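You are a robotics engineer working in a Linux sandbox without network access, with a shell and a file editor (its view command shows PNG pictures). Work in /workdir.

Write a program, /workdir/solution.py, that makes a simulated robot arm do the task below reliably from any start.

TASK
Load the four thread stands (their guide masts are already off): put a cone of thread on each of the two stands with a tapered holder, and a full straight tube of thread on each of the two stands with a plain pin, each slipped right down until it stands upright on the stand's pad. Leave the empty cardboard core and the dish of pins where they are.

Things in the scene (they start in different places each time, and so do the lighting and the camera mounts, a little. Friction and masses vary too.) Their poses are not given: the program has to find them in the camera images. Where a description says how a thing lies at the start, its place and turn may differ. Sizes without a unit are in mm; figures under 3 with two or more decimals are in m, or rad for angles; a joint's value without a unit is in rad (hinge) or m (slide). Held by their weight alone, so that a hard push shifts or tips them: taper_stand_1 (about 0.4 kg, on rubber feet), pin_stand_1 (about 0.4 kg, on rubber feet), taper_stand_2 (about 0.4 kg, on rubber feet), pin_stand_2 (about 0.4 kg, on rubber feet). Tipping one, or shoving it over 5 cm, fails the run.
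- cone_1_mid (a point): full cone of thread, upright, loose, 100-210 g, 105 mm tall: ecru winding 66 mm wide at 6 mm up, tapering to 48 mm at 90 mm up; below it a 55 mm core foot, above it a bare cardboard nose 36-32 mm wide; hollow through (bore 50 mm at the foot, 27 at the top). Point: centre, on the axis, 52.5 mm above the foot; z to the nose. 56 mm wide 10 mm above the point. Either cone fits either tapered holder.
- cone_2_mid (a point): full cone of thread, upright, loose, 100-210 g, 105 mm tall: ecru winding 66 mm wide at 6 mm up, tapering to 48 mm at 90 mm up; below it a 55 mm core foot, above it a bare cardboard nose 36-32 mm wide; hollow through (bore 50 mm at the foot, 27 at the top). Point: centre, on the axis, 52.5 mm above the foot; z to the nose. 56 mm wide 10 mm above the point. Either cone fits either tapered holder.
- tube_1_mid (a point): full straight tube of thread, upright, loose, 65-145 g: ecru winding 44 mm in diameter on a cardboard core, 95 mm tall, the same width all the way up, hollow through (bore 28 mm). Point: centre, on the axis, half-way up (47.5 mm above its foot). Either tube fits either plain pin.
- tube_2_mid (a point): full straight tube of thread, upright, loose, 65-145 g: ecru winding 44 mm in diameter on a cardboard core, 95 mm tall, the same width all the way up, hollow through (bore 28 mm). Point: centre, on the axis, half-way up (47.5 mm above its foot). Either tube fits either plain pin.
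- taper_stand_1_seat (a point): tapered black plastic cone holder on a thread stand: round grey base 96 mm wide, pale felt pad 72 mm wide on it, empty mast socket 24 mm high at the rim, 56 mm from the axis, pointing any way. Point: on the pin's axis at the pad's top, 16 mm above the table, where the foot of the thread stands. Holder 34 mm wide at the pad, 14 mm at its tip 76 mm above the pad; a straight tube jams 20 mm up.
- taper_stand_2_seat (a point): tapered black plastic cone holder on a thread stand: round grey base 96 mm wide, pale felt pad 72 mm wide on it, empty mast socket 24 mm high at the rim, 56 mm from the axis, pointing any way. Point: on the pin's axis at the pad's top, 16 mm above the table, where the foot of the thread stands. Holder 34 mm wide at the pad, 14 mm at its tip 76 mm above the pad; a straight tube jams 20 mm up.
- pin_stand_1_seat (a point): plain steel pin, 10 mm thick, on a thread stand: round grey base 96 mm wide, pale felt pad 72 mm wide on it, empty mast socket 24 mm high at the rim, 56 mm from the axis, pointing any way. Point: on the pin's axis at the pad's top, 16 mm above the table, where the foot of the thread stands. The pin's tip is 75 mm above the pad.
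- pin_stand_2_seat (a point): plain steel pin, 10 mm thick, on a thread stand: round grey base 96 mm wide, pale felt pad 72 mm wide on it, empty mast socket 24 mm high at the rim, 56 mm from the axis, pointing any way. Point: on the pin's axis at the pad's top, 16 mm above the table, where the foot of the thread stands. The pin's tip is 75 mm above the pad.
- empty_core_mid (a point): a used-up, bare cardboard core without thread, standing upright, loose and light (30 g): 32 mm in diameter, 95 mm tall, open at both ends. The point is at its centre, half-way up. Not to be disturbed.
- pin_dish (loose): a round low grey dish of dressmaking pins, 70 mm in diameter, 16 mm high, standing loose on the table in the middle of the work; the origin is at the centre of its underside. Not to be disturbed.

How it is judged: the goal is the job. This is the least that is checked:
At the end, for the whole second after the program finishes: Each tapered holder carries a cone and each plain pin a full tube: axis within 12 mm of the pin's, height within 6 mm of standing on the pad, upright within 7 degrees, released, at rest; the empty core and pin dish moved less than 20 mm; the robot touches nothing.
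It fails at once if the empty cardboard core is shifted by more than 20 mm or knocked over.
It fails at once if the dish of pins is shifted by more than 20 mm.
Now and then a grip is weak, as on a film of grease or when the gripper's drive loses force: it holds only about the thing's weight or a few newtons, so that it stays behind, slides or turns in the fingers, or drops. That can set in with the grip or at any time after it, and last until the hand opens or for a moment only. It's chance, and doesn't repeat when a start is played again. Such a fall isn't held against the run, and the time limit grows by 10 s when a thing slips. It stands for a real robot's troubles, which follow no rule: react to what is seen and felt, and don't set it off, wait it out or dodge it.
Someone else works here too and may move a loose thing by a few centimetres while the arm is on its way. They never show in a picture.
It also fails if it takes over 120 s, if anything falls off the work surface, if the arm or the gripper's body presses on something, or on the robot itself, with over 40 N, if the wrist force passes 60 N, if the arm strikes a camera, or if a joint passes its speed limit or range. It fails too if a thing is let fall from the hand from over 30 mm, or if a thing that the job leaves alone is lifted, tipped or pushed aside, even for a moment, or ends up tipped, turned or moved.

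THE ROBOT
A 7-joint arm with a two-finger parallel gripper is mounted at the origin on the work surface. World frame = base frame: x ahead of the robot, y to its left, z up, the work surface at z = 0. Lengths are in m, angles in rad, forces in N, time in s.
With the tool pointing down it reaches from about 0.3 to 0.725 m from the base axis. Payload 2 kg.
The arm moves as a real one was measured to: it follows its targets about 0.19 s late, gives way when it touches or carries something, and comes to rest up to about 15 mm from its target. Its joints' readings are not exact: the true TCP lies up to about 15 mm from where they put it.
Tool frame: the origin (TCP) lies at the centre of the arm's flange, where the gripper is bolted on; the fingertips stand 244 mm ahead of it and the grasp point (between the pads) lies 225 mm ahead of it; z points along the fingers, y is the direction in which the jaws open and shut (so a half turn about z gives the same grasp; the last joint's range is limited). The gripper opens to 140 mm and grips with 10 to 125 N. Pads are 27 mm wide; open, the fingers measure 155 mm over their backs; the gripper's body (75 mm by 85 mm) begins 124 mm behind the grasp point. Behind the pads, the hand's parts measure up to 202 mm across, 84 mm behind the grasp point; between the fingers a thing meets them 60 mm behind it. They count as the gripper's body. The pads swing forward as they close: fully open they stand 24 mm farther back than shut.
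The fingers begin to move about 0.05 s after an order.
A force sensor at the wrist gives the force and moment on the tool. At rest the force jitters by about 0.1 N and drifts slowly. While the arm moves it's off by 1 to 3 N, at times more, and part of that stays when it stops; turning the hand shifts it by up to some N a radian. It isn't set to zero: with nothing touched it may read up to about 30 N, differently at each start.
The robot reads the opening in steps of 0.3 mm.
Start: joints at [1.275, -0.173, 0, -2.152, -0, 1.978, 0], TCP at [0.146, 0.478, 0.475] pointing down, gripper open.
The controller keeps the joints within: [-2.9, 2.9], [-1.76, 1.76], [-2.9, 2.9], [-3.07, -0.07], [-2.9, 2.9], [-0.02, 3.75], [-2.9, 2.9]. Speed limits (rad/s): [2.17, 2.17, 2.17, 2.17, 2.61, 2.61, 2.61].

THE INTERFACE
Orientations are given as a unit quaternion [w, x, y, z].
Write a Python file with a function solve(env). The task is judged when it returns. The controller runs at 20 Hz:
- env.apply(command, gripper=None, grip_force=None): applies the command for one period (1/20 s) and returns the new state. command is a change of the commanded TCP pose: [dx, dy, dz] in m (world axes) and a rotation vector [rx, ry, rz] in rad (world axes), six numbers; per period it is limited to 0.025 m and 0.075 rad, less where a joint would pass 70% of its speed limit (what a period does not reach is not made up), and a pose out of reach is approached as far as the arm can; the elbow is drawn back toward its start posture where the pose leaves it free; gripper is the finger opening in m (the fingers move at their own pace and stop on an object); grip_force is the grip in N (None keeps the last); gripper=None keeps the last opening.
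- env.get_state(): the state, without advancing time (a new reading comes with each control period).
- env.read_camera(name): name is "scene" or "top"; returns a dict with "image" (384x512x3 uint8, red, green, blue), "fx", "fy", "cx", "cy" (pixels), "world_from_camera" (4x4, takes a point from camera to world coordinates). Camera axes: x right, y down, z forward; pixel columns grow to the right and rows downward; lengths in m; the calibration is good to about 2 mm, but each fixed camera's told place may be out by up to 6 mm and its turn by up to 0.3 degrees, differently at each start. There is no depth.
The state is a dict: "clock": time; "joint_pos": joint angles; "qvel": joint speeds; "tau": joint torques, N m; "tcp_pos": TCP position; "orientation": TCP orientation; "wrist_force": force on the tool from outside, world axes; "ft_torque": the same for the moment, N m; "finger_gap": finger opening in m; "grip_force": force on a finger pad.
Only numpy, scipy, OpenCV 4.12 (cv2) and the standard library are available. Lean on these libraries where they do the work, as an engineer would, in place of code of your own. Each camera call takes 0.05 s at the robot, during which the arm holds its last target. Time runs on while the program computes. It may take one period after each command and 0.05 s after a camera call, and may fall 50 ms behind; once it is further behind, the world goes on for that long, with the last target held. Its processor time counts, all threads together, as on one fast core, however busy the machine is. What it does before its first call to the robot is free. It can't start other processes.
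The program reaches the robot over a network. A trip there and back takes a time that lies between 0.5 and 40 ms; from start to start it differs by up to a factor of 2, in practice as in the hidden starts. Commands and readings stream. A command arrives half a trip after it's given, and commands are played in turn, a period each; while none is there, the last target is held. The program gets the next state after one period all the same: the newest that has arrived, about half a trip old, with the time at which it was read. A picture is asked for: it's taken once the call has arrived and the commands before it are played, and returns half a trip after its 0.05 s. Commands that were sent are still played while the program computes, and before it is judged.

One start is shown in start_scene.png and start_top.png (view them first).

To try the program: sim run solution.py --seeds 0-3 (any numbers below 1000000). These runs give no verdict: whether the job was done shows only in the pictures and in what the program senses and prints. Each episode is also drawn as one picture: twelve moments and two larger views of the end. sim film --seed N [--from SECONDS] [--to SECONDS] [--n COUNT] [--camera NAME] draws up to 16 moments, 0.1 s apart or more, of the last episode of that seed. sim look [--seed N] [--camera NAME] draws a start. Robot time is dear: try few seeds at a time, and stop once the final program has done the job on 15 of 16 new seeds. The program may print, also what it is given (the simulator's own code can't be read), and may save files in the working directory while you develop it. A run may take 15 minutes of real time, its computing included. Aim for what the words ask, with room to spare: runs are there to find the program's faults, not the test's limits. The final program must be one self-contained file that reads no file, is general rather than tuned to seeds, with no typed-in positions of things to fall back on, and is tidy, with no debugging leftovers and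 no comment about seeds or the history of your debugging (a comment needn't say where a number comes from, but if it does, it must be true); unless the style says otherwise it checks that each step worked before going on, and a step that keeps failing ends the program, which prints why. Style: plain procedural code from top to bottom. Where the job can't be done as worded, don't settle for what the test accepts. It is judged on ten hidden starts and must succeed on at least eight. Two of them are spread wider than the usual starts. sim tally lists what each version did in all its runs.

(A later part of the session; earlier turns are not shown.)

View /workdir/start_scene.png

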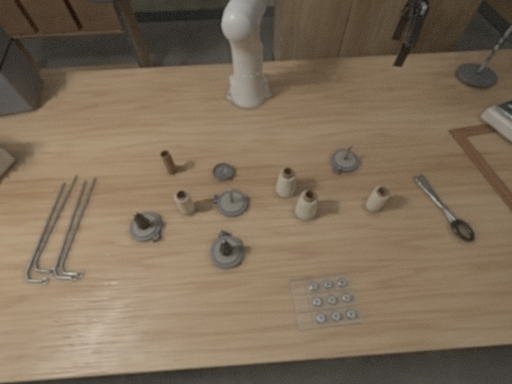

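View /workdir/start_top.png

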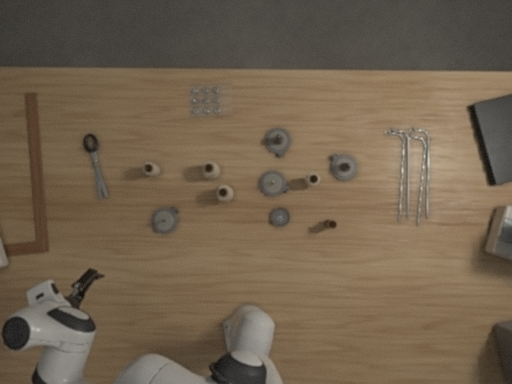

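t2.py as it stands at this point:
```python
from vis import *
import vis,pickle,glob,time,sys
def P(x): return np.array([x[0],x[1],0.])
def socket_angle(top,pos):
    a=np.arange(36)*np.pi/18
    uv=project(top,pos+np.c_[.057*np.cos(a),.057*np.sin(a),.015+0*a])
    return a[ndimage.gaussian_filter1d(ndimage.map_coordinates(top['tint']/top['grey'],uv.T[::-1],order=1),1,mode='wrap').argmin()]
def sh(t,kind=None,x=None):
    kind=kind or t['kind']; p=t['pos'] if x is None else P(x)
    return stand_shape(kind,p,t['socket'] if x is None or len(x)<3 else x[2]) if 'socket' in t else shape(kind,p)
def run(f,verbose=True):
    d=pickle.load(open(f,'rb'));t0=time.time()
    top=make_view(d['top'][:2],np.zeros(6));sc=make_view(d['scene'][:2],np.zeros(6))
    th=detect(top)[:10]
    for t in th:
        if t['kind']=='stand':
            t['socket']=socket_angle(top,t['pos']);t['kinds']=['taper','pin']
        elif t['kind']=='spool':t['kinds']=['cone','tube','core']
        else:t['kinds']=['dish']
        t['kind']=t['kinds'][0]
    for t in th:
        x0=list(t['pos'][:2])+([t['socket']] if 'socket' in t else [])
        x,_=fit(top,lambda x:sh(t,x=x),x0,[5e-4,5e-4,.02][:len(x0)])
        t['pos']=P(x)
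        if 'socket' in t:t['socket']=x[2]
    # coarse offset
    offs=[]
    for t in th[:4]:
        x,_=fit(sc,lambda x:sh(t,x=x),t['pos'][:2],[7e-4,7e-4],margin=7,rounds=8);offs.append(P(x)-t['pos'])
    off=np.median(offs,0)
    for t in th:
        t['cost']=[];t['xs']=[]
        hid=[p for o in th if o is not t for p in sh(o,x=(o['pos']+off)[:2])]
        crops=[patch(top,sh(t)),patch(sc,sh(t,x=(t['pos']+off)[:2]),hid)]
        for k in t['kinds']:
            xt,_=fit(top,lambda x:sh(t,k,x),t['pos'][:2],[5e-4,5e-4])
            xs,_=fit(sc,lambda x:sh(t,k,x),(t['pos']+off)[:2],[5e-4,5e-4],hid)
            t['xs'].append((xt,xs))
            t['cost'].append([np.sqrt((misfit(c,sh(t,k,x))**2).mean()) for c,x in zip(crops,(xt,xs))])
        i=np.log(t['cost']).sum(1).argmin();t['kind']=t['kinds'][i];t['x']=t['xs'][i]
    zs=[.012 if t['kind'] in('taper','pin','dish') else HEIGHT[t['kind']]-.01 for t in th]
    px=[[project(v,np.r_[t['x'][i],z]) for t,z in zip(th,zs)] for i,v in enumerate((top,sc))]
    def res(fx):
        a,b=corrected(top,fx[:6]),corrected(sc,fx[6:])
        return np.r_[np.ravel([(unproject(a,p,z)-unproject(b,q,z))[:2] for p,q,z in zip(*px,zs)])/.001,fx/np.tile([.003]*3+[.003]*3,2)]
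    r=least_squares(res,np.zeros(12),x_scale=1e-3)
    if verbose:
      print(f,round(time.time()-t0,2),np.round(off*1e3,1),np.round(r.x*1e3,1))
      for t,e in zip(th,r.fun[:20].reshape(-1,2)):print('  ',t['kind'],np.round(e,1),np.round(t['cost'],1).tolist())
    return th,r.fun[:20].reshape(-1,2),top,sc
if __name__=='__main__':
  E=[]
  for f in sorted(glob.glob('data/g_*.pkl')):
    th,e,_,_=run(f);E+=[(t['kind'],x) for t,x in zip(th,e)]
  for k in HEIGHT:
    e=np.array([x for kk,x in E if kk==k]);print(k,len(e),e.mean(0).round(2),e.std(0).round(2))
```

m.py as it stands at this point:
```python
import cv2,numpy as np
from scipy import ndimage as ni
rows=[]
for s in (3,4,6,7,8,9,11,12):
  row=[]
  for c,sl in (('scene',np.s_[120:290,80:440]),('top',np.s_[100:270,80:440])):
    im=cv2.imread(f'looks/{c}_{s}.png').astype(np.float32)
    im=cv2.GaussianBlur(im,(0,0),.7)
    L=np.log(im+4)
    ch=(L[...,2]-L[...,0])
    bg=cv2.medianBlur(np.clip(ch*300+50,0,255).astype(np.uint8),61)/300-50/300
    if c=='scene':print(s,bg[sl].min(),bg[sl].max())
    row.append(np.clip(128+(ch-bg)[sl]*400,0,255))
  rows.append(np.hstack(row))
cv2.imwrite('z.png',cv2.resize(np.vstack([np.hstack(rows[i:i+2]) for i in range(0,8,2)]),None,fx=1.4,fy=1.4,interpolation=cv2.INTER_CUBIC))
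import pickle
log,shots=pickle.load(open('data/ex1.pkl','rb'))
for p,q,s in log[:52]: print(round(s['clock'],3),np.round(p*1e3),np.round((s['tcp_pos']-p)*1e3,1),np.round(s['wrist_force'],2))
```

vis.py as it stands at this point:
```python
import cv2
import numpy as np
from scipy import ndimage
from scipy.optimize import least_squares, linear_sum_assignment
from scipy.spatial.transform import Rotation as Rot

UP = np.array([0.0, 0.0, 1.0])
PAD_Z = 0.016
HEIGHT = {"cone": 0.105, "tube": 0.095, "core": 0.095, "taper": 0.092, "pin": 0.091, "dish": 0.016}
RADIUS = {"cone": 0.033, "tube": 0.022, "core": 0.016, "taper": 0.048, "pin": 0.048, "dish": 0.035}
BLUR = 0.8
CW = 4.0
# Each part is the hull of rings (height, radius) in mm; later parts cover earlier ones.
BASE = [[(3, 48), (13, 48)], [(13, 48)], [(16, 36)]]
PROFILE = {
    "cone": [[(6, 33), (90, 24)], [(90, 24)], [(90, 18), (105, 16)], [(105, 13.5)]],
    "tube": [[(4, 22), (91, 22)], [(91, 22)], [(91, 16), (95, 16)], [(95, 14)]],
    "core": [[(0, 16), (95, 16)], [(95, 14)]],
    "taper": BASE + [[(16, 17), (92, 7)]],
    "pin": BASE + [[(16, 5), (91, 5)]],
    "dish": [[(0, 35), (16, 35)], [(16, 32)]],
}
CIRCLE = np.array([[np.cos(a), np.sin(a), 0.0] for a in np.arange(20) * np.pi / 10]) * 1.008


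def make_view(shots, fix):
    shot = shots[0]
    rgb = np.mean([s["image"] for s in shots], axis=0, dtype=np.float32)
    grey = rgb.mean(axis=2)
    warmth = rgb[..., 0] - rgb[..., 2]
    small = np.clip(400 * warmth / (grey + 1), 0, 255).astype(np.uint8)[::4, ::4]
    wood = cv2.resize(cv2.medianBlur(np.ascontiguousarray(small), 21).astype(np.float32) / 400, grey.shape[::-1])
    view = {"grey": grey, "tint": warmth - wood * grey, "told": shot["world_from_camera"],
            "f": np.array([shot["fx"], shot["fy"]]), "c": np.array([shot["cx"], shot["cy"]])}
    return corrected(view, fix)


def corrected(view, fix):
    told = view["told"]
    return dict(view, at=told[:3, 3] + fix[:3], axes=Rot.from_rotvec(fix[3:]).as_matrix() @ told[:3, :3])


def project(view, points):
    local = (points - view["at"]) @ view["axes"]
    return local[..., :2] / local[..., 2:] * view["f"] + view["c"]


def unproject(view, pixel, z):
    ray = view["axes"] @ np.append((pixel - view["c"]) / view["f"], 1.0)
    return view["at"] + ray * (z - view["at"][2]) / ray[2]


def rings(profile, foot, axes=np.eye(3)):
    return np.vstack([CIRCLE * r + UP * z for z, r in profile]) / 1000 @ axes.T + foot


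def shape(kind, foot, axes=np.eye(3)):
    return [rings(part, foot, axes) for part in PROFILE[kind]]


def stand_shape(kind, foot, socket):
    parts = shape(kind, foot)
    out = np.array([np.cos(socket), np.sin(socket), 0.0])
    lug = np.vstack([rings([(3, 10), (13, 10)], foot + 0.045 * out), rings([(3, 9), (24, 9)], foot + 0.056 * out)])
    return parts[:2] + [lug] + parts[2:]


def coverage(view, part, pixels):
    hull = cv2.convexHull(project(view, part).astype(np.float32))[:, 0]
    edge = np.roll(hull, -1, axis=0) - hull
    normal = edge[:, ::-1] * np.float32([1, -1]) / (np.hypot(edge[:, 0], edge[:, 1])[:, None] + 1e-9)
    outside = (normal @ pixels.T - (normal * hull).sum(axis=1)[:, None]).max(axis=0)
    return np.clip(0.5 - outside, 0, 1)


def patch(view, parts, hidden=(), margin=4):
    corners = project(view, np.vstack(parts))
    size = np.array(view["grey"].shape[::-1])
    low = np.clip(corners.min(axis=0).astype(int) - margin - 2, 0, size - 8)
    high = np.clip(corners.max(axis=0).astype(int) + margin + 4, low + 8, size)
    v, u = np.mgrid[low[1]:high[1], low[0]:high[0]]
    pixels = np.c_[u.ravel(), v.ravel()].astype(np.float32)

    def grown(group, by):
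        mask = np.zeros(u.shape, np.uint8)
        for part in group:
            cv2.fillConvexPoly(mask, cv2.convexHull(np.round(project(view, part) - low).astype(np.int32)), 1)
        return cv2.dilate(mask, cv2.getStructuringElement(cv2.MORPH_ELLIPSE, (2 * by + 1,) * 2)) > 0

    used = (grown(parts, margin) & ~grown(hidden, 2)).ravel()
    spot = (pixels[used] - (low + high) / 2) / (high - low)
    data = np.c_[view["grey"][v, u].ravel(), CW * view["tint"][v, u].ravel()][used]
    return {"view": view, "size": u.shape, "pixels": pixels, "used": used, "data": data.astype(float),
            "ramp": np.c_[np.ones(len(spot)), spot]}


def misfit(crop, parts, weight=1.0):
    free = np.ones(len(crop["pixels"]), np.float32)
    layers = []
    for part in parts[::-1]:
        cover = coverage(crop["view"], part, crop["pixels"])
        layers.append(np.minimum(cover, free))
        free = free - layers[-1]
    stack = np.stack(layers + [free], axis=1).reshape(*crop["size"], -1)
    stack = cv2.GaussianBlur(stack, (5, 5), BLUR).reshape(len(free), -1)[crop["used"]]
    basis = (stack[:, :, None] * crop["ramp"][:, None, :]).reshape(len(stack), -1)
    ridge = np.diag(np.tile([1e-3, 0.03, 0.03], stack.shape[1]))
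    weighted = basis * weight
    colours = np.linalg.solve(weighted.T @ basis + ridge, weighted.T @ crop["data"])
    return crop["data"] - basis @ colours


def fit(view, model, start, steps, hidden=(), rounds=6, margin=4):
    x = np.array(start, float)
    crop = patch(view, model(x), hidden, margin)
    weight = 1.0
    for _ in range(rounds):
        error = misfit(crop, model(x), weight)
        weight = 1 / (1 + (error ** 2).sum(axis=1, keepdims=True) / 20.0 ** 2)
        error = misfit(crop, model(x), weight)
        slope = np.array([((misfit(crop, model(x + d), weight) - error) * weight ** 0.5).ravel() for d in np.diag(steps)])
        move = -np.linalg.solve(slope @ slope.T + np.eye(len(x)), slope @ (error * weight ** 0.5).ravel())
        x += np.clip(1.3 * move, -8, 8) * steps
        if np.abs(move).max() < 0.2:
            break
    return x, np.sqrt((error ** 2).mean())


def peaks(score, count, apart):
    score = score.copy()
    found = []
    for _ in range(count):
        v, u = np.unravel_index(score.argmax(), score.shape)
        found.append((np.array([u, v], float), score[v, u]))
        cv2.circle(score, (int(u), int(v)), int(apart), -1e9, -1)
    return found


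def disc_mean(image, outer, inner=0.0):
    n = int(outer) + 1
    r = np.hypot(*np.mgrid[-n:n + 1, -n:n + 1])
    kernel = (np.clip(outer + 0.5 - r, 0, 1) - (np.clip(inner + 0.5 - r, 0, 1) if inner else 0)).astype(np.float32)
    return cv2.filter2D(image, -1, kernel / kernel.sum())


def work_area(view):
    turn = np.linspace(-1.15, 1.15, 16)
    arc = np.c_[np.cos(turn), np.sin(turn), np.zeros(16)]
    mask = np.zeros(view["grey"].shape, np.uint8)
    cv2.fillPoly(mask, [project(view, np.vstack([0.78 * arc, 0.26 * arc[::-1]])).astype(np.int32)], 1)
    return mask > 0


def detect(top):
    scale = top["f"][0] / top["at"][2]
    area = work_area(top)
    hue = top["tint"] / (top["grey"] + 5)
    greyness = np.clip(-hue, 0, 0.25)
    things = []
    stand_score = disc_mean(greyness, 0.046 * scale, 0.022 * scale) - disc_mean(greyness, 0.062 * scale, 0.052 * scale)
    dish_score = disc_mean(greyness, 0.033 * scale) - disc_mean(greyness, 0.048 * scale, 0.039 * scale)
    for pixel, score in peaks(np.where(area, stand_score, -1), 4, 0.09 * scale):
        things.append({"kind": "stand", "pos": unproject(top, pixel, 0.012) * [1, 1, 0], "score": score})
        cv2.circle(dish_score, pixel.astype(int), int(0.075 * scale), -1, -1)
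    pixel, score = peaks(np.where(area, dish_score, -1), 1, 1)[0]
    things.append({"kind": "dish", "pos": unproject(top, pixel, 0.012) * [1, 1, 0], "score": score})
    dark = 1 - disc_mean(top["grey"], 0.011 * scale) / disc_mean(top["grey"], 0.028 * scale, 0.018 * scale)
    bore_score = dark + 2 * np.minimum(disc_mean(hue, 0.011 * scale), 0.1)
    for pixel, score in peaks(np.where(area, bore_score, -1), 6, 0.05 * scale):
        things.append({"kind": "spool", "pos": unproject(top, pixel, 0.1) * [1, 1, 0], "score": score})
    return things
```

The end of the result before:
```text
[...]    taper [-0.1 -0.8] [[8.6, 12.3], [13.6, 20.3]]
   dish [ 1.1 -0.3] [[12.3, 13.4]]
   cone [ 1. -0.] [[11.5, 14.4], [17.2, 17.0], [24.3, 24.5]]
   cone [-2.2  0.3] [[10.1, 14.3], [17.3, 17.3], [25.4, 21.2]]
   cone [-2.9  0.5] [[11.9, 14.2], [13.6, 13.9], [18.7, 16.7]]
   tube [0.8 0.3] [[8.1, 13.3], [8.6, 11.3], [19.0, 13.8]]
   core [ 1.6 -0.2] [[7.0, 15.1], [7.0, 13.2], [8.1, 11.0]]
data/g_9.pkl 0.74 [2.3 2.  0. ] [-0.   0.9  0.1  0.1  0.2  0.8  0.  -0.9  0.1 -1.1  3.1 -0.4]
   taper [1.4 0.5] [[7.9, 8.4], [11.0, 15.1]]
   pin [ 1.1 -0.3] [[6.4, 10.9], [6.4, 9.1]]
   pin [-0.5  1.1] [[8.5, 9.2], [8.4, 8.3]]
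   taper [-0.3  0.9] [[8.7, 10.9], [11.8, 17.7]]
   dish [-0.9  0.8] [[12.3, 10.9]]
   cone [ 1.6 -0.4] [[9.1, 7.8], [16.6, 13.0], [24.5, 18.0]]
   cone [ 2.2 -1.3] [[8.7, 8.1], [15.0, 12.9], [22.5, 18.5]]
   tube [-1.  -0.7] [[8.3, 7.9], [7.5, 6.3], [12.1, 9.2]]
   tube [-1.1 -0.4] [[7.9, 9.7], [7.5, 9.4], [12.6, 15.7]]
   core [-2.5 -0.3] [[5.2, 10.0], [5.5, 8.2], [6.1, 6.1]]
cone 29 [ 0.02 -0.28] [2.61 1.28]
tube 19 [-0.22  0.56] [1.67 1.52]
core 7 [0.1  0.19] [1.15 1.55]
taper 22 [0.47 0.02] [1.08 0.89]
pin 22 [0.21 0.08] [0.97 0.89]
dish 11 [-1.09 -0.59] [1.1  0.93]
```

```bash
cd /workdir; cat > ed.py <<'E'
s=open('t2.py').read()
s=s.replace("""        i=np.log(t['cost']).sum(1).argmin();t['kind']=t['kinds'][i];t['x']=t['xs'][i]
""","""        t['i']=np.log(t['cost']).sum(1).argmin()
        if len(t['kinds'])==3:
            uv=project(sc,t['pos']+off+np.outer(np.linspace(.015,.06,8),UP))
            t['hue']=ndimage.map_coordinates(sc['tint']/sc['grey'],uv.T[::-1],order=1).mean()
            t['ratio']=np.log(t['cost'][0]).sum()-np.log(t['cost'][1]).sum()
    sp=sorted(th[5:],key=lambda t:-t['hue']); sp[1:]=sorted(sp[1:],key=lambda t:t['ratio'])
    for t,i in zip(sp,(2,0,0,1,1)):t['i']=i
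    if verbose:print('hue',np.round([t['hue'] for t in sp],2),'ratio',np.round([t['ratio'] for t in sp],2))
    for t in th:
        i=t['i'];t['kind']=t['kinds'][i];t['x']=t['xs'][i]
""")
s=s.replace("      for t,e in zip(th,r.fun[:20].reshape(-1,2)):print('  ',t['kind'],np.round(e,1),np.round(t['cost'],1).tolist())\n","").replace("      print(f,round","      0 and print(f,round")
open('t2.py','w').write(s)
E
python3 ed.py; export OMP_NUM_THREADS=1; python3 t2.py
cat > t3.py <<'E'
from t2 import *
from multiprocessing import Pool
import copy
R=Pool(4).starmap(run,[(f,False) for f in sorted(glob.glob('data/g_*.pkl'))])
def cost(kinds):
    c=[]
    for th,e,top,sc in R:
        for t in th:
            if t['kind'] in kinds:
                for v,x in zip((top,sc),t['x']):
                    key=('crop',id(v))
                    if key not in t:t[key]=patch(v,sh(t,x=x))
                    c.append(np.log(1+(misfit(t[key],sh(t,x=x))**2).sum(1)/400).mean())
    return np.mean(c)
for b in (.5,.65,.8,.95,1.1):
    vis.BLUR=b;print(b,cost(['cone','tube','core']),cost(['pin','taper']))
vis.BLUR=.8
def tr(kind,i,vals):
    old=PROFILE[kind][i]
    for v in vals:
        PROFILE[kind][i]=v;print(kind,i,v,round(cost([kind]),4))
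    PROFILE[kind][i]=old
tr('pin',0,[[(a,48),(b,48)] for a,b in((0,13),(3,13),(6,13),(3,10))])
tr('pin',1,[[(a,b)] for a,b in((13,48),(13,46),(11,46),(14,46),(14,44))])
tr('pin',2,[[(16,36)],[(16,34)],[(13,36),(16,36)]])
tr('tube',1,[[(a,22)] for a in(85,88,91,95)])
tr('tube',3,[[(95,a)] for a in(12,13,14,15)])
tr('tube',0,[[(a,22),(91,22)] for a in(0,4,8)])
E
python3 t3.py
```

```text
hue [ 0.22 -0.1  -0.09 -0.01 -0.13] ratio [ 0.15 -0.86 -0.84 -0.11  0.73]
hue [ 0.07 -0.21 -0.07 -0.03 -0.14] ratio [ 0.01 -1.53 -0.52  0.08  0.26]
hue [ 0.36 -0.08 -0.03 -0.08 -0.04] ratio [ 0.08 -0.73 -0.42 -0.02  0.07]
hue [ 0.33 -0.03 -0.    0.03 -0.11] ratio [ 0.24 -1.38 -0.3  -0.16  0.27]
hue [ 0.22 -0.08 -0.1  -0.05 -0.03] ratio [ 0.19 -0.92 -0.78 -0.07  0.28]
hue [ 0.04 -0.18 -0.1  -0.11 -0.15] ratio [ 0.21 -0.64 -0.42  0.01  0.25]
hue [ 0.18 -0.06 -0.05 -0.08 -0.  ] ratio [ 0.29 -1.01 -0.74  0.08  0.14]
hue [ 0.06 -0.22 -0.2  -0.16 -0.2 ] ratio [ 0.18 -0.72 -0.53  0.32  0.67]
hue [ 0.2  -0.02 -0.02 -0.03  0.05] ratio [ 0.36 -0.6  -0.47 -0.2  -0.03]
hue [ 0.28 -0.05 -0.04  0.02 -0.03] ratio [ 0.13 -0.73 -0.57 -0.11  0.1 ]
hue [ 0.15 -0.11 -0.12 -0.07 -0.09] ratio [ 0.14 -1.1  -1.01  0.08  0.32]
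cone 22 [ 0.82 -0.34] [1.36 0.98]
tube 22 [-0.49  0.27] [0.94 0.69]
core 11 [-0.33  0.7 ] [1.14 1.76]
taper 22 [ 0.44 -0.07] [1.07 0.62]
pin 22 [0.03 0.11] [0.72 0.74]
dish 11 [-1.25 -0.65] [0.93 0.93]
0.5 0.38579620755448274 0.3960640253411139
0.65 0.3496680806059723 0.35266748508543544
0.8 0.32935430490883627 0.3243523941923627
0.95 0.31819872867205534 0.30473354462549945
1.1 0.31343727081241096 0.2921069545417235
pin 0 [(0, 48), (13, 48)] 0.2776
pin 0 [(3, 48), (13, 48)] 0.2811
pin 0 [(6, 48), (13, 48)] 0.2858
pin 0 [(3, 48), (10, 48)] 0.2825
pin 1 [(13, 48)] 0.2811
pin 1 [(13, 46)] 0.2844
pin 1 [(11, 46)] 0.2843
pin 1 [(14, 46)] 0.2857
pin 1 [(14, 44)] 0.2982
pin 2 [(16, 36)] 0.2811
pin 2 [(16, 34)] 0.2992
pin 2 [(13, 36), (16, 36)] 0.2813
tube 1 [(85, 22)] 0.3219
tube 1 [(88, 22)] 0.3181
tube 1 [(91, 22)] 0.3185
tube 1 [(95, 22)] 0.3201
tube 3 [(95, 12)] 0.3093
tube 3 [(95, 13)] 0.312
tube 3 [(95, 14)] 0.3185
tube 3 [(95, 15)] 0.3318
tube 0 [(0, 22), (91, 22)] 0.3184
tube 0 [(4, 22), (91, 22)] 0.3185
tube 0 [(8, 22), (91, 22)] 0.3194
```

```bash
cd /workdir; sed -i 's/^BLUR = 0.8/BLUR = 1.0/; s/(5, 5), BLUR/(7, 7), BLUR/; s/\[(95, 14)\]/[(95, 13.5)]/g; s/(105, 13.5)/(105, 13)/; s/\[\[(3, 48), (13, 48)\]/[[(0, 48), (13, 48)]/' vis.py
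cat >> vis.py <<'E'


def tip_length(gap):
    return 0.144 + 0.1 * np.sqrt(1 - (gap / 0.2 - 0.05) ** 2)


def bar(corners, half_width):
    return np.array([(x, y, z) for x in (-half_width, half_width) for y, z in corners]) / 1000


def hand_shape(tcp, axes, gap):
    y, z = 500 * gap, 1000 * tip_length(gap)
    pad = bar([(y, z), (y + 7.5, z), (y + 7.5, z - 66), (y, z - 66)], 13.5)
    heel = bar([(y + 7, z - 30), (y + 12, z - 35), (y + 12, z - 70), (y + 3, z - 70)], 10)
    inner = bar([(y + 2, z - 68), (y + 14, z - 68), (y + 14, z - 78), (19, 70), (7, 74)], 18)
    outer = bar([(y + 10, z - 66), (y + 31, z - 72), (y + 31, z - 82), (y + 10, z - 80)], 13.5)
    link = bar([(y + 20, z - 78), (y + 31, z - 78), (67, 60), (55, 60)], 13.5)
    side = [pad, heel, inner, outer, link]
    return [[part * [1, s, 1] @ axes.T + tcp for part in side] for s in (1, -1)]
E
cat > t4.py <<'E'
from vis import *
import pickle
log,shots=pickle.load(open('data/ex1.pkl','rb'))
fx=np.array([-1.7,0.5,0.4,-0.9,4.1,0.6,1.7,-0.5,-0.2,2.4,0.8,-0.4])*1e-3
rows=[]
for sh in shots[1:]:
    s=sh['state'];R=Rot.from_quat(s['orientation'],scalar_first=True).as_matrix()
    v=make_view(sh['scene'],fx[6:])
    def m(x): 
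        h=hand_shape(s['tcp_pos']+[x[0],x[1],0],R,s['finger_gap']);return [h[0][1],h[1][1],h[0][0],h[1][0]]
    h=hand_shape(s['tcp_pos'],R,s['finger_gap'])
    x,c=fit(v,m,[0,0],[5e-4]*2,h[0][2:]+h[1][2:],rounds=12,margin=6)
    print(np.round(x*1e3,1),c,s['finger_gap'])
    uv=project(v,s['tcp_pos']+R[:,2]*.18).astype(int)-45
    im=cv2.resize(np.pad(v['grey'],50)[uv[1]+50:uv[1]+140,uv[0]+50:uv[0]+140],None,fx=7,fy=7,interpolation=cv2.INTER_CUBIC)
    im=cv2.cvtColor(np.clip(im*1.5,0,255).astype(np.uint8),cv2.COLOR_GRAY2BGR)
    for p in sum(hand_shape(s['tcp_pos']+[x[0],x[1],0],R,s['finger_gap']),[]):
        cv2.polylines(im,[cv2.convexHull(((project(v,p)-uv+.5)*7).astype(np.int32))],True,(0,255,0),1)
    rows.append(im)
cv2.imwrite('z.png',np.vstack([np.hstack(rows[i:i+3]) for i in (0,3,6)]))
E
python3 t4.py
```

View /workdir/z.png

```text
[ 9.7 -4.2] 13.970266194312986 0.0
[-5.  -4.2] 12.3395276489927 0.0
[-8.4  3.4] 27.39000669058267 0.09006
[ 3.2 -2. ] 29.497909292587277 0.09006
[11.6 -3.5] 12.110434847009662 0.09006
[-9.7  2.7] 10.82018297890632 0.09006
[0.1 2.1] 21.16542017969064 0.0
[-7.4  0.9] 7.171718489220423 0.0
[-4.  4.] 21.428300825147357 0.139988
```

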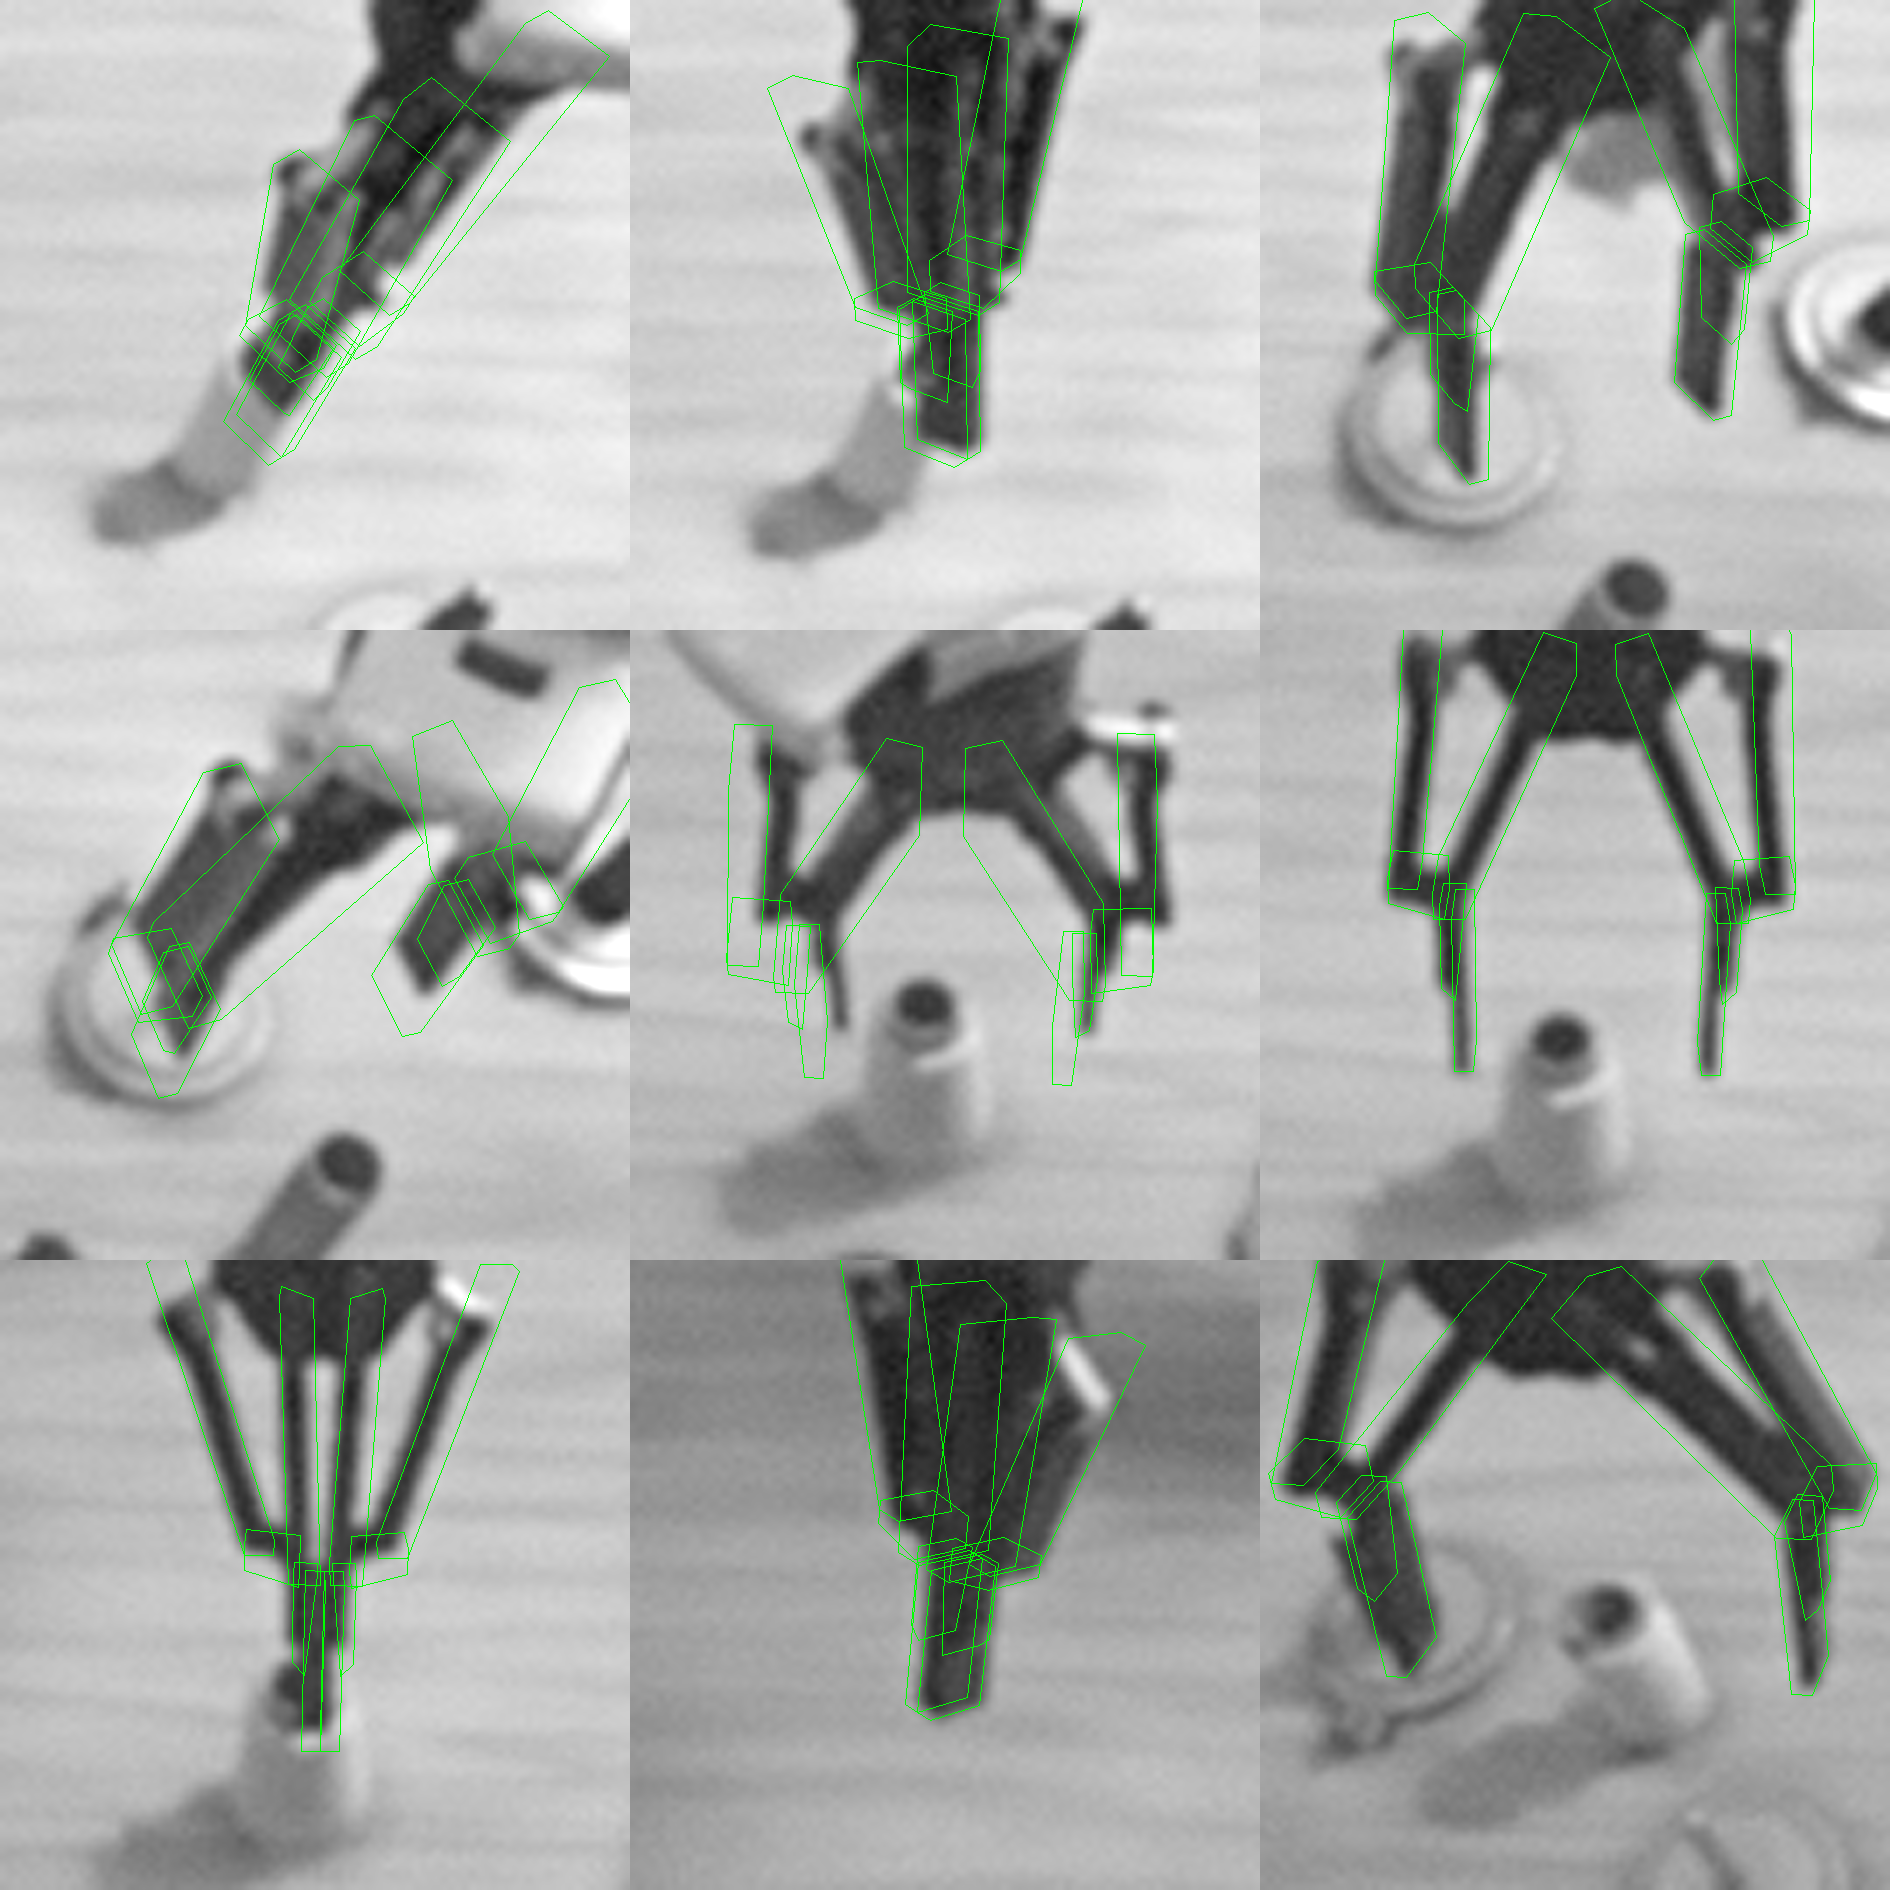

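```bash
cd /workdir; cat > t5.py <<'E'
from vis import *
import pickle
from multiprocessing import Pool
log,shots=pickle.load(open('data/ex1.pkl','rb'))
fx=np.array([-1.7,0.5,0.4,-0.9,4.1,0.6,1.7,-0.5,-0.2,2.4,0.8,-0.4])*1e-3
G0=dict(p_in=0,p_t=7,p_w=12,p_l=66,h_z=30,h_t=11,h_w=9,i_y=7,i_t=9,i_w=13,i_z=72,i_y0=12.7,o_y=30,o_z0=70,o_z1=80,o_w=12,l_y=25,l_t=9,l_w=12,l_y0=60,l_y1=0,l_z0=70,sw=100)
def hs(g,gap):
    y=500*gap; z=244-g['sw']*(1-np.sqrt(1-(gap/.2-.05)**2)); 
    pad=bar([(y+g['p_in'],z),(y+g['p_t'],z),(y+g['p_t'],z-70),(y+g['p_in'],z-70)],g['p_w'])
    heel=bar([(y+3,z-g['h_z']),(y+g['h_t'],z-g['h_z']),(y+g['h_t'],z-72),(y+3,z-72)],g['h_w'])
    a=np.array([y+g['i_y'],z-g['i_z']]);b=np.array([g['i_y0'],72]);n=(a-b)[::-1]*[1,-1]/np.linalg.norm(a-b)*g['i_t']/2
    inner=bar([a+n,a-n,b-n,b+n],g['i_w'])
    outer=bar([(y+5,z-g['p_l']),(y+g['o_y'],z-g['o_z0']),(y+g['o_y'],z-g['o_z1']),(y+5,z-g['o_z1'])],g['o_w'])
    a=np.array([y+g['l_y'],z-76]);b=np.array([g['l_y0']+g['l_y1']*gap/.14,g['l_z0']]);n=(a-b)[::-1]*[1,-1]/np.linalg.norm(a-b)*g['l_t']/2
    link=bar([a+n,a-n,b-n,b+n],g['l_w'])
    return [p*[1,s,1] for s in(1,-1) for p in(pad,heel,inner,outer,link)]
def sil(crop,parts):
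    c=np.minimum(np.sum([coverage(crop['view'],p,crop['pixels']) for p in parts],0),1)
    return cv2.GaussianBlur(c.reshape(crop['size']),(7,7),BLUR)
D=[]
for sh in shots[1:]:
    s=sh['state'];R=Rot.from_quat(s['orientation'],scalar_first=True).as_matrix()
    v=make_view(sh['scene'],fx[6:]);gap=s['finger_gap']
    W=lambda g,x,R=R,s=s:[p@R.T+s['tcp_pos']+[x[0],x[1],0] for p in hs(g,s['finger_gap'])]
    low=lambda x:[bar([(k*(500*gap-6),tip_length(gap)*1e3),(k*(500*gap+14),tip_length(gap)*1e3),(k*(500*gap+32),tip_length(gap)*1e3-72),(k*(500*gap+25),tip_length(gap)*1e3-105),(k*(500*gap-20),tip_length(gap)*1e3-105)],13)@R.T+s['tcp_pos']+[x[0],x[1],0] for k in(1,-1)]
    crop=patch(v,low([0,0]));T=sil(crop,W(G0,[0,0]))
    u0,v0=crop['pixels'][0].astype(int);h,w=crop['size']
    im=np.pad(v['grey'],12,mode='edge')[v0:v0+h+24,u0:u0+w+24]
    sc=cv2.matchTemplate(-np.minimum(im,np.percentile(im,75)*.8).astype(np.float32),T.astype(np.float32),cv2.TM_CCOEFF_NORMED)
    _,mx,_,loc=cv2.minMaxLoc(sc);P=s['tcp_pos']+R[:,2]*.19
    x=(unproject(v,project(v,P)+np.array(loc)-12,P[2])-P)[:2];print(round(mx,2),np.round(x*1e3,1))
    D.append((patch(v,low(x)),W,x,s,R))
keys=list(G0)
def one(d,g,x):
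    crop,W=d[:2];c=sil(crop,W(g,x)).ravel()[crop['used']][:,None]
    B=np.c_[c*crop['ramp'],(1-c)*crop['ramp']];y=crop['data'][:,0]
    return y-B@np.linalg.lstsq(B,y,rcond=None)[0]
def res(p):
    g=dict(zip(keys,p[18:]))
    return np.concatenate([one(d,g,p[2*i:2*i+2]*1e-3) for i,d in enumerate(D)]+[(p[18:]-list(G0.values()))*3])
p0=np.r_[np.ravel([d[2] for d in D])*1e3,list(G0.values())]
def jac(p):
    r=res(p);return np.array([(res(p+d)-r)/.2 for d in np.eye(len(p))*.2]).T
r=least_squares(res,p0,jac,loss='cauchy',f_scale=15,max_nfev=20)
g=dict(zip(keys,r.x[18:].round(1).tolist()));print(g);X=r.x[:18].reshape(-1,2);print(X.round(1))
pickle.dump([(d[3],x,d[0]['view']['at']) for d,x in zip(D,X)],open('data/hx.pkl','wb'))
rows=[]
for d,x in zip(D,X):
    v=d[0]['view'];s,R=d[3:]
    uv=project(v,s['tcp_pos']+R[:,2]*.18).astype(int)-45
    im=cv2.resize(np.pad(v['grey'],50)[uv[1]+50:uv[1]+140,uv[0]+50:uv[0]+140],None,fx=6,fy=6,interpolation=cv2.INTER_CUBIC)
    im=cv2.cvtColor(np.clip(im*1.5,0,255).astype(np.uint8),cv2.COLOR_GRAY2BGR)
    for p in d[1](g,x*1e-3):
        cv2.polylines(im,[cv2.convexHull(((project(v,p)-uv+.5)*6).astype(np.int32))],True,(0,255,0),1)
    rows.append(im)
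cv2.imwrite('z.png',np.vstack([np.hstack(rows[i:i+3]) for i in (0,3,6)]))
E
OMP_NUM_THREADS=1 python3 t5.py
```

View /workdir/z.png

```text
0.88 [-14.7   5.4]
0.93 [-14.8   2.5]
0.87 [-8.7  1.1]
0.65 [-5.7  3.2]
0.77 [-6.6  5.2]
0.83 [-6.7 -0.1]
0.89 [-10.2  -0.2]
0.94 [-11.5   0.6]
0.83 [-3.   4.5]
{'p_in': 1.7, 'p_t': 6.5, 'p_w': 11.2, 'p_l': 67.3, 'h_z': 37.3, 'h_t': 11.5, 'h_w': 8.4, 'i_y': 8.3, 'i_t': 8.8, 'i_w': 12.3, 'i_z': 71.2, 'i_y0': 10.7, 'o_y': 28.1, 'o_z0': 82.7, 'o_z1': 74.2, 'o_w': 8.6, 'l_y': 25.5, 'l_t': 8.9, 'l_w': 12.0, 'l_y0': 55.0, 'l_y1': -1.1, 'l_z0': 60.3, 'sw': 99.7}
[[-13.7   3.7]
 [-10.1  -0.2]
 [ -8.2   1.1]
 [-10.5   5.2]
 [ -8.2   4.4]
 [ -6.7   1.1]
 [ -6.8  -0.9]
 [ -7.3   3.3]
 [ -4.1   4.8]]
```

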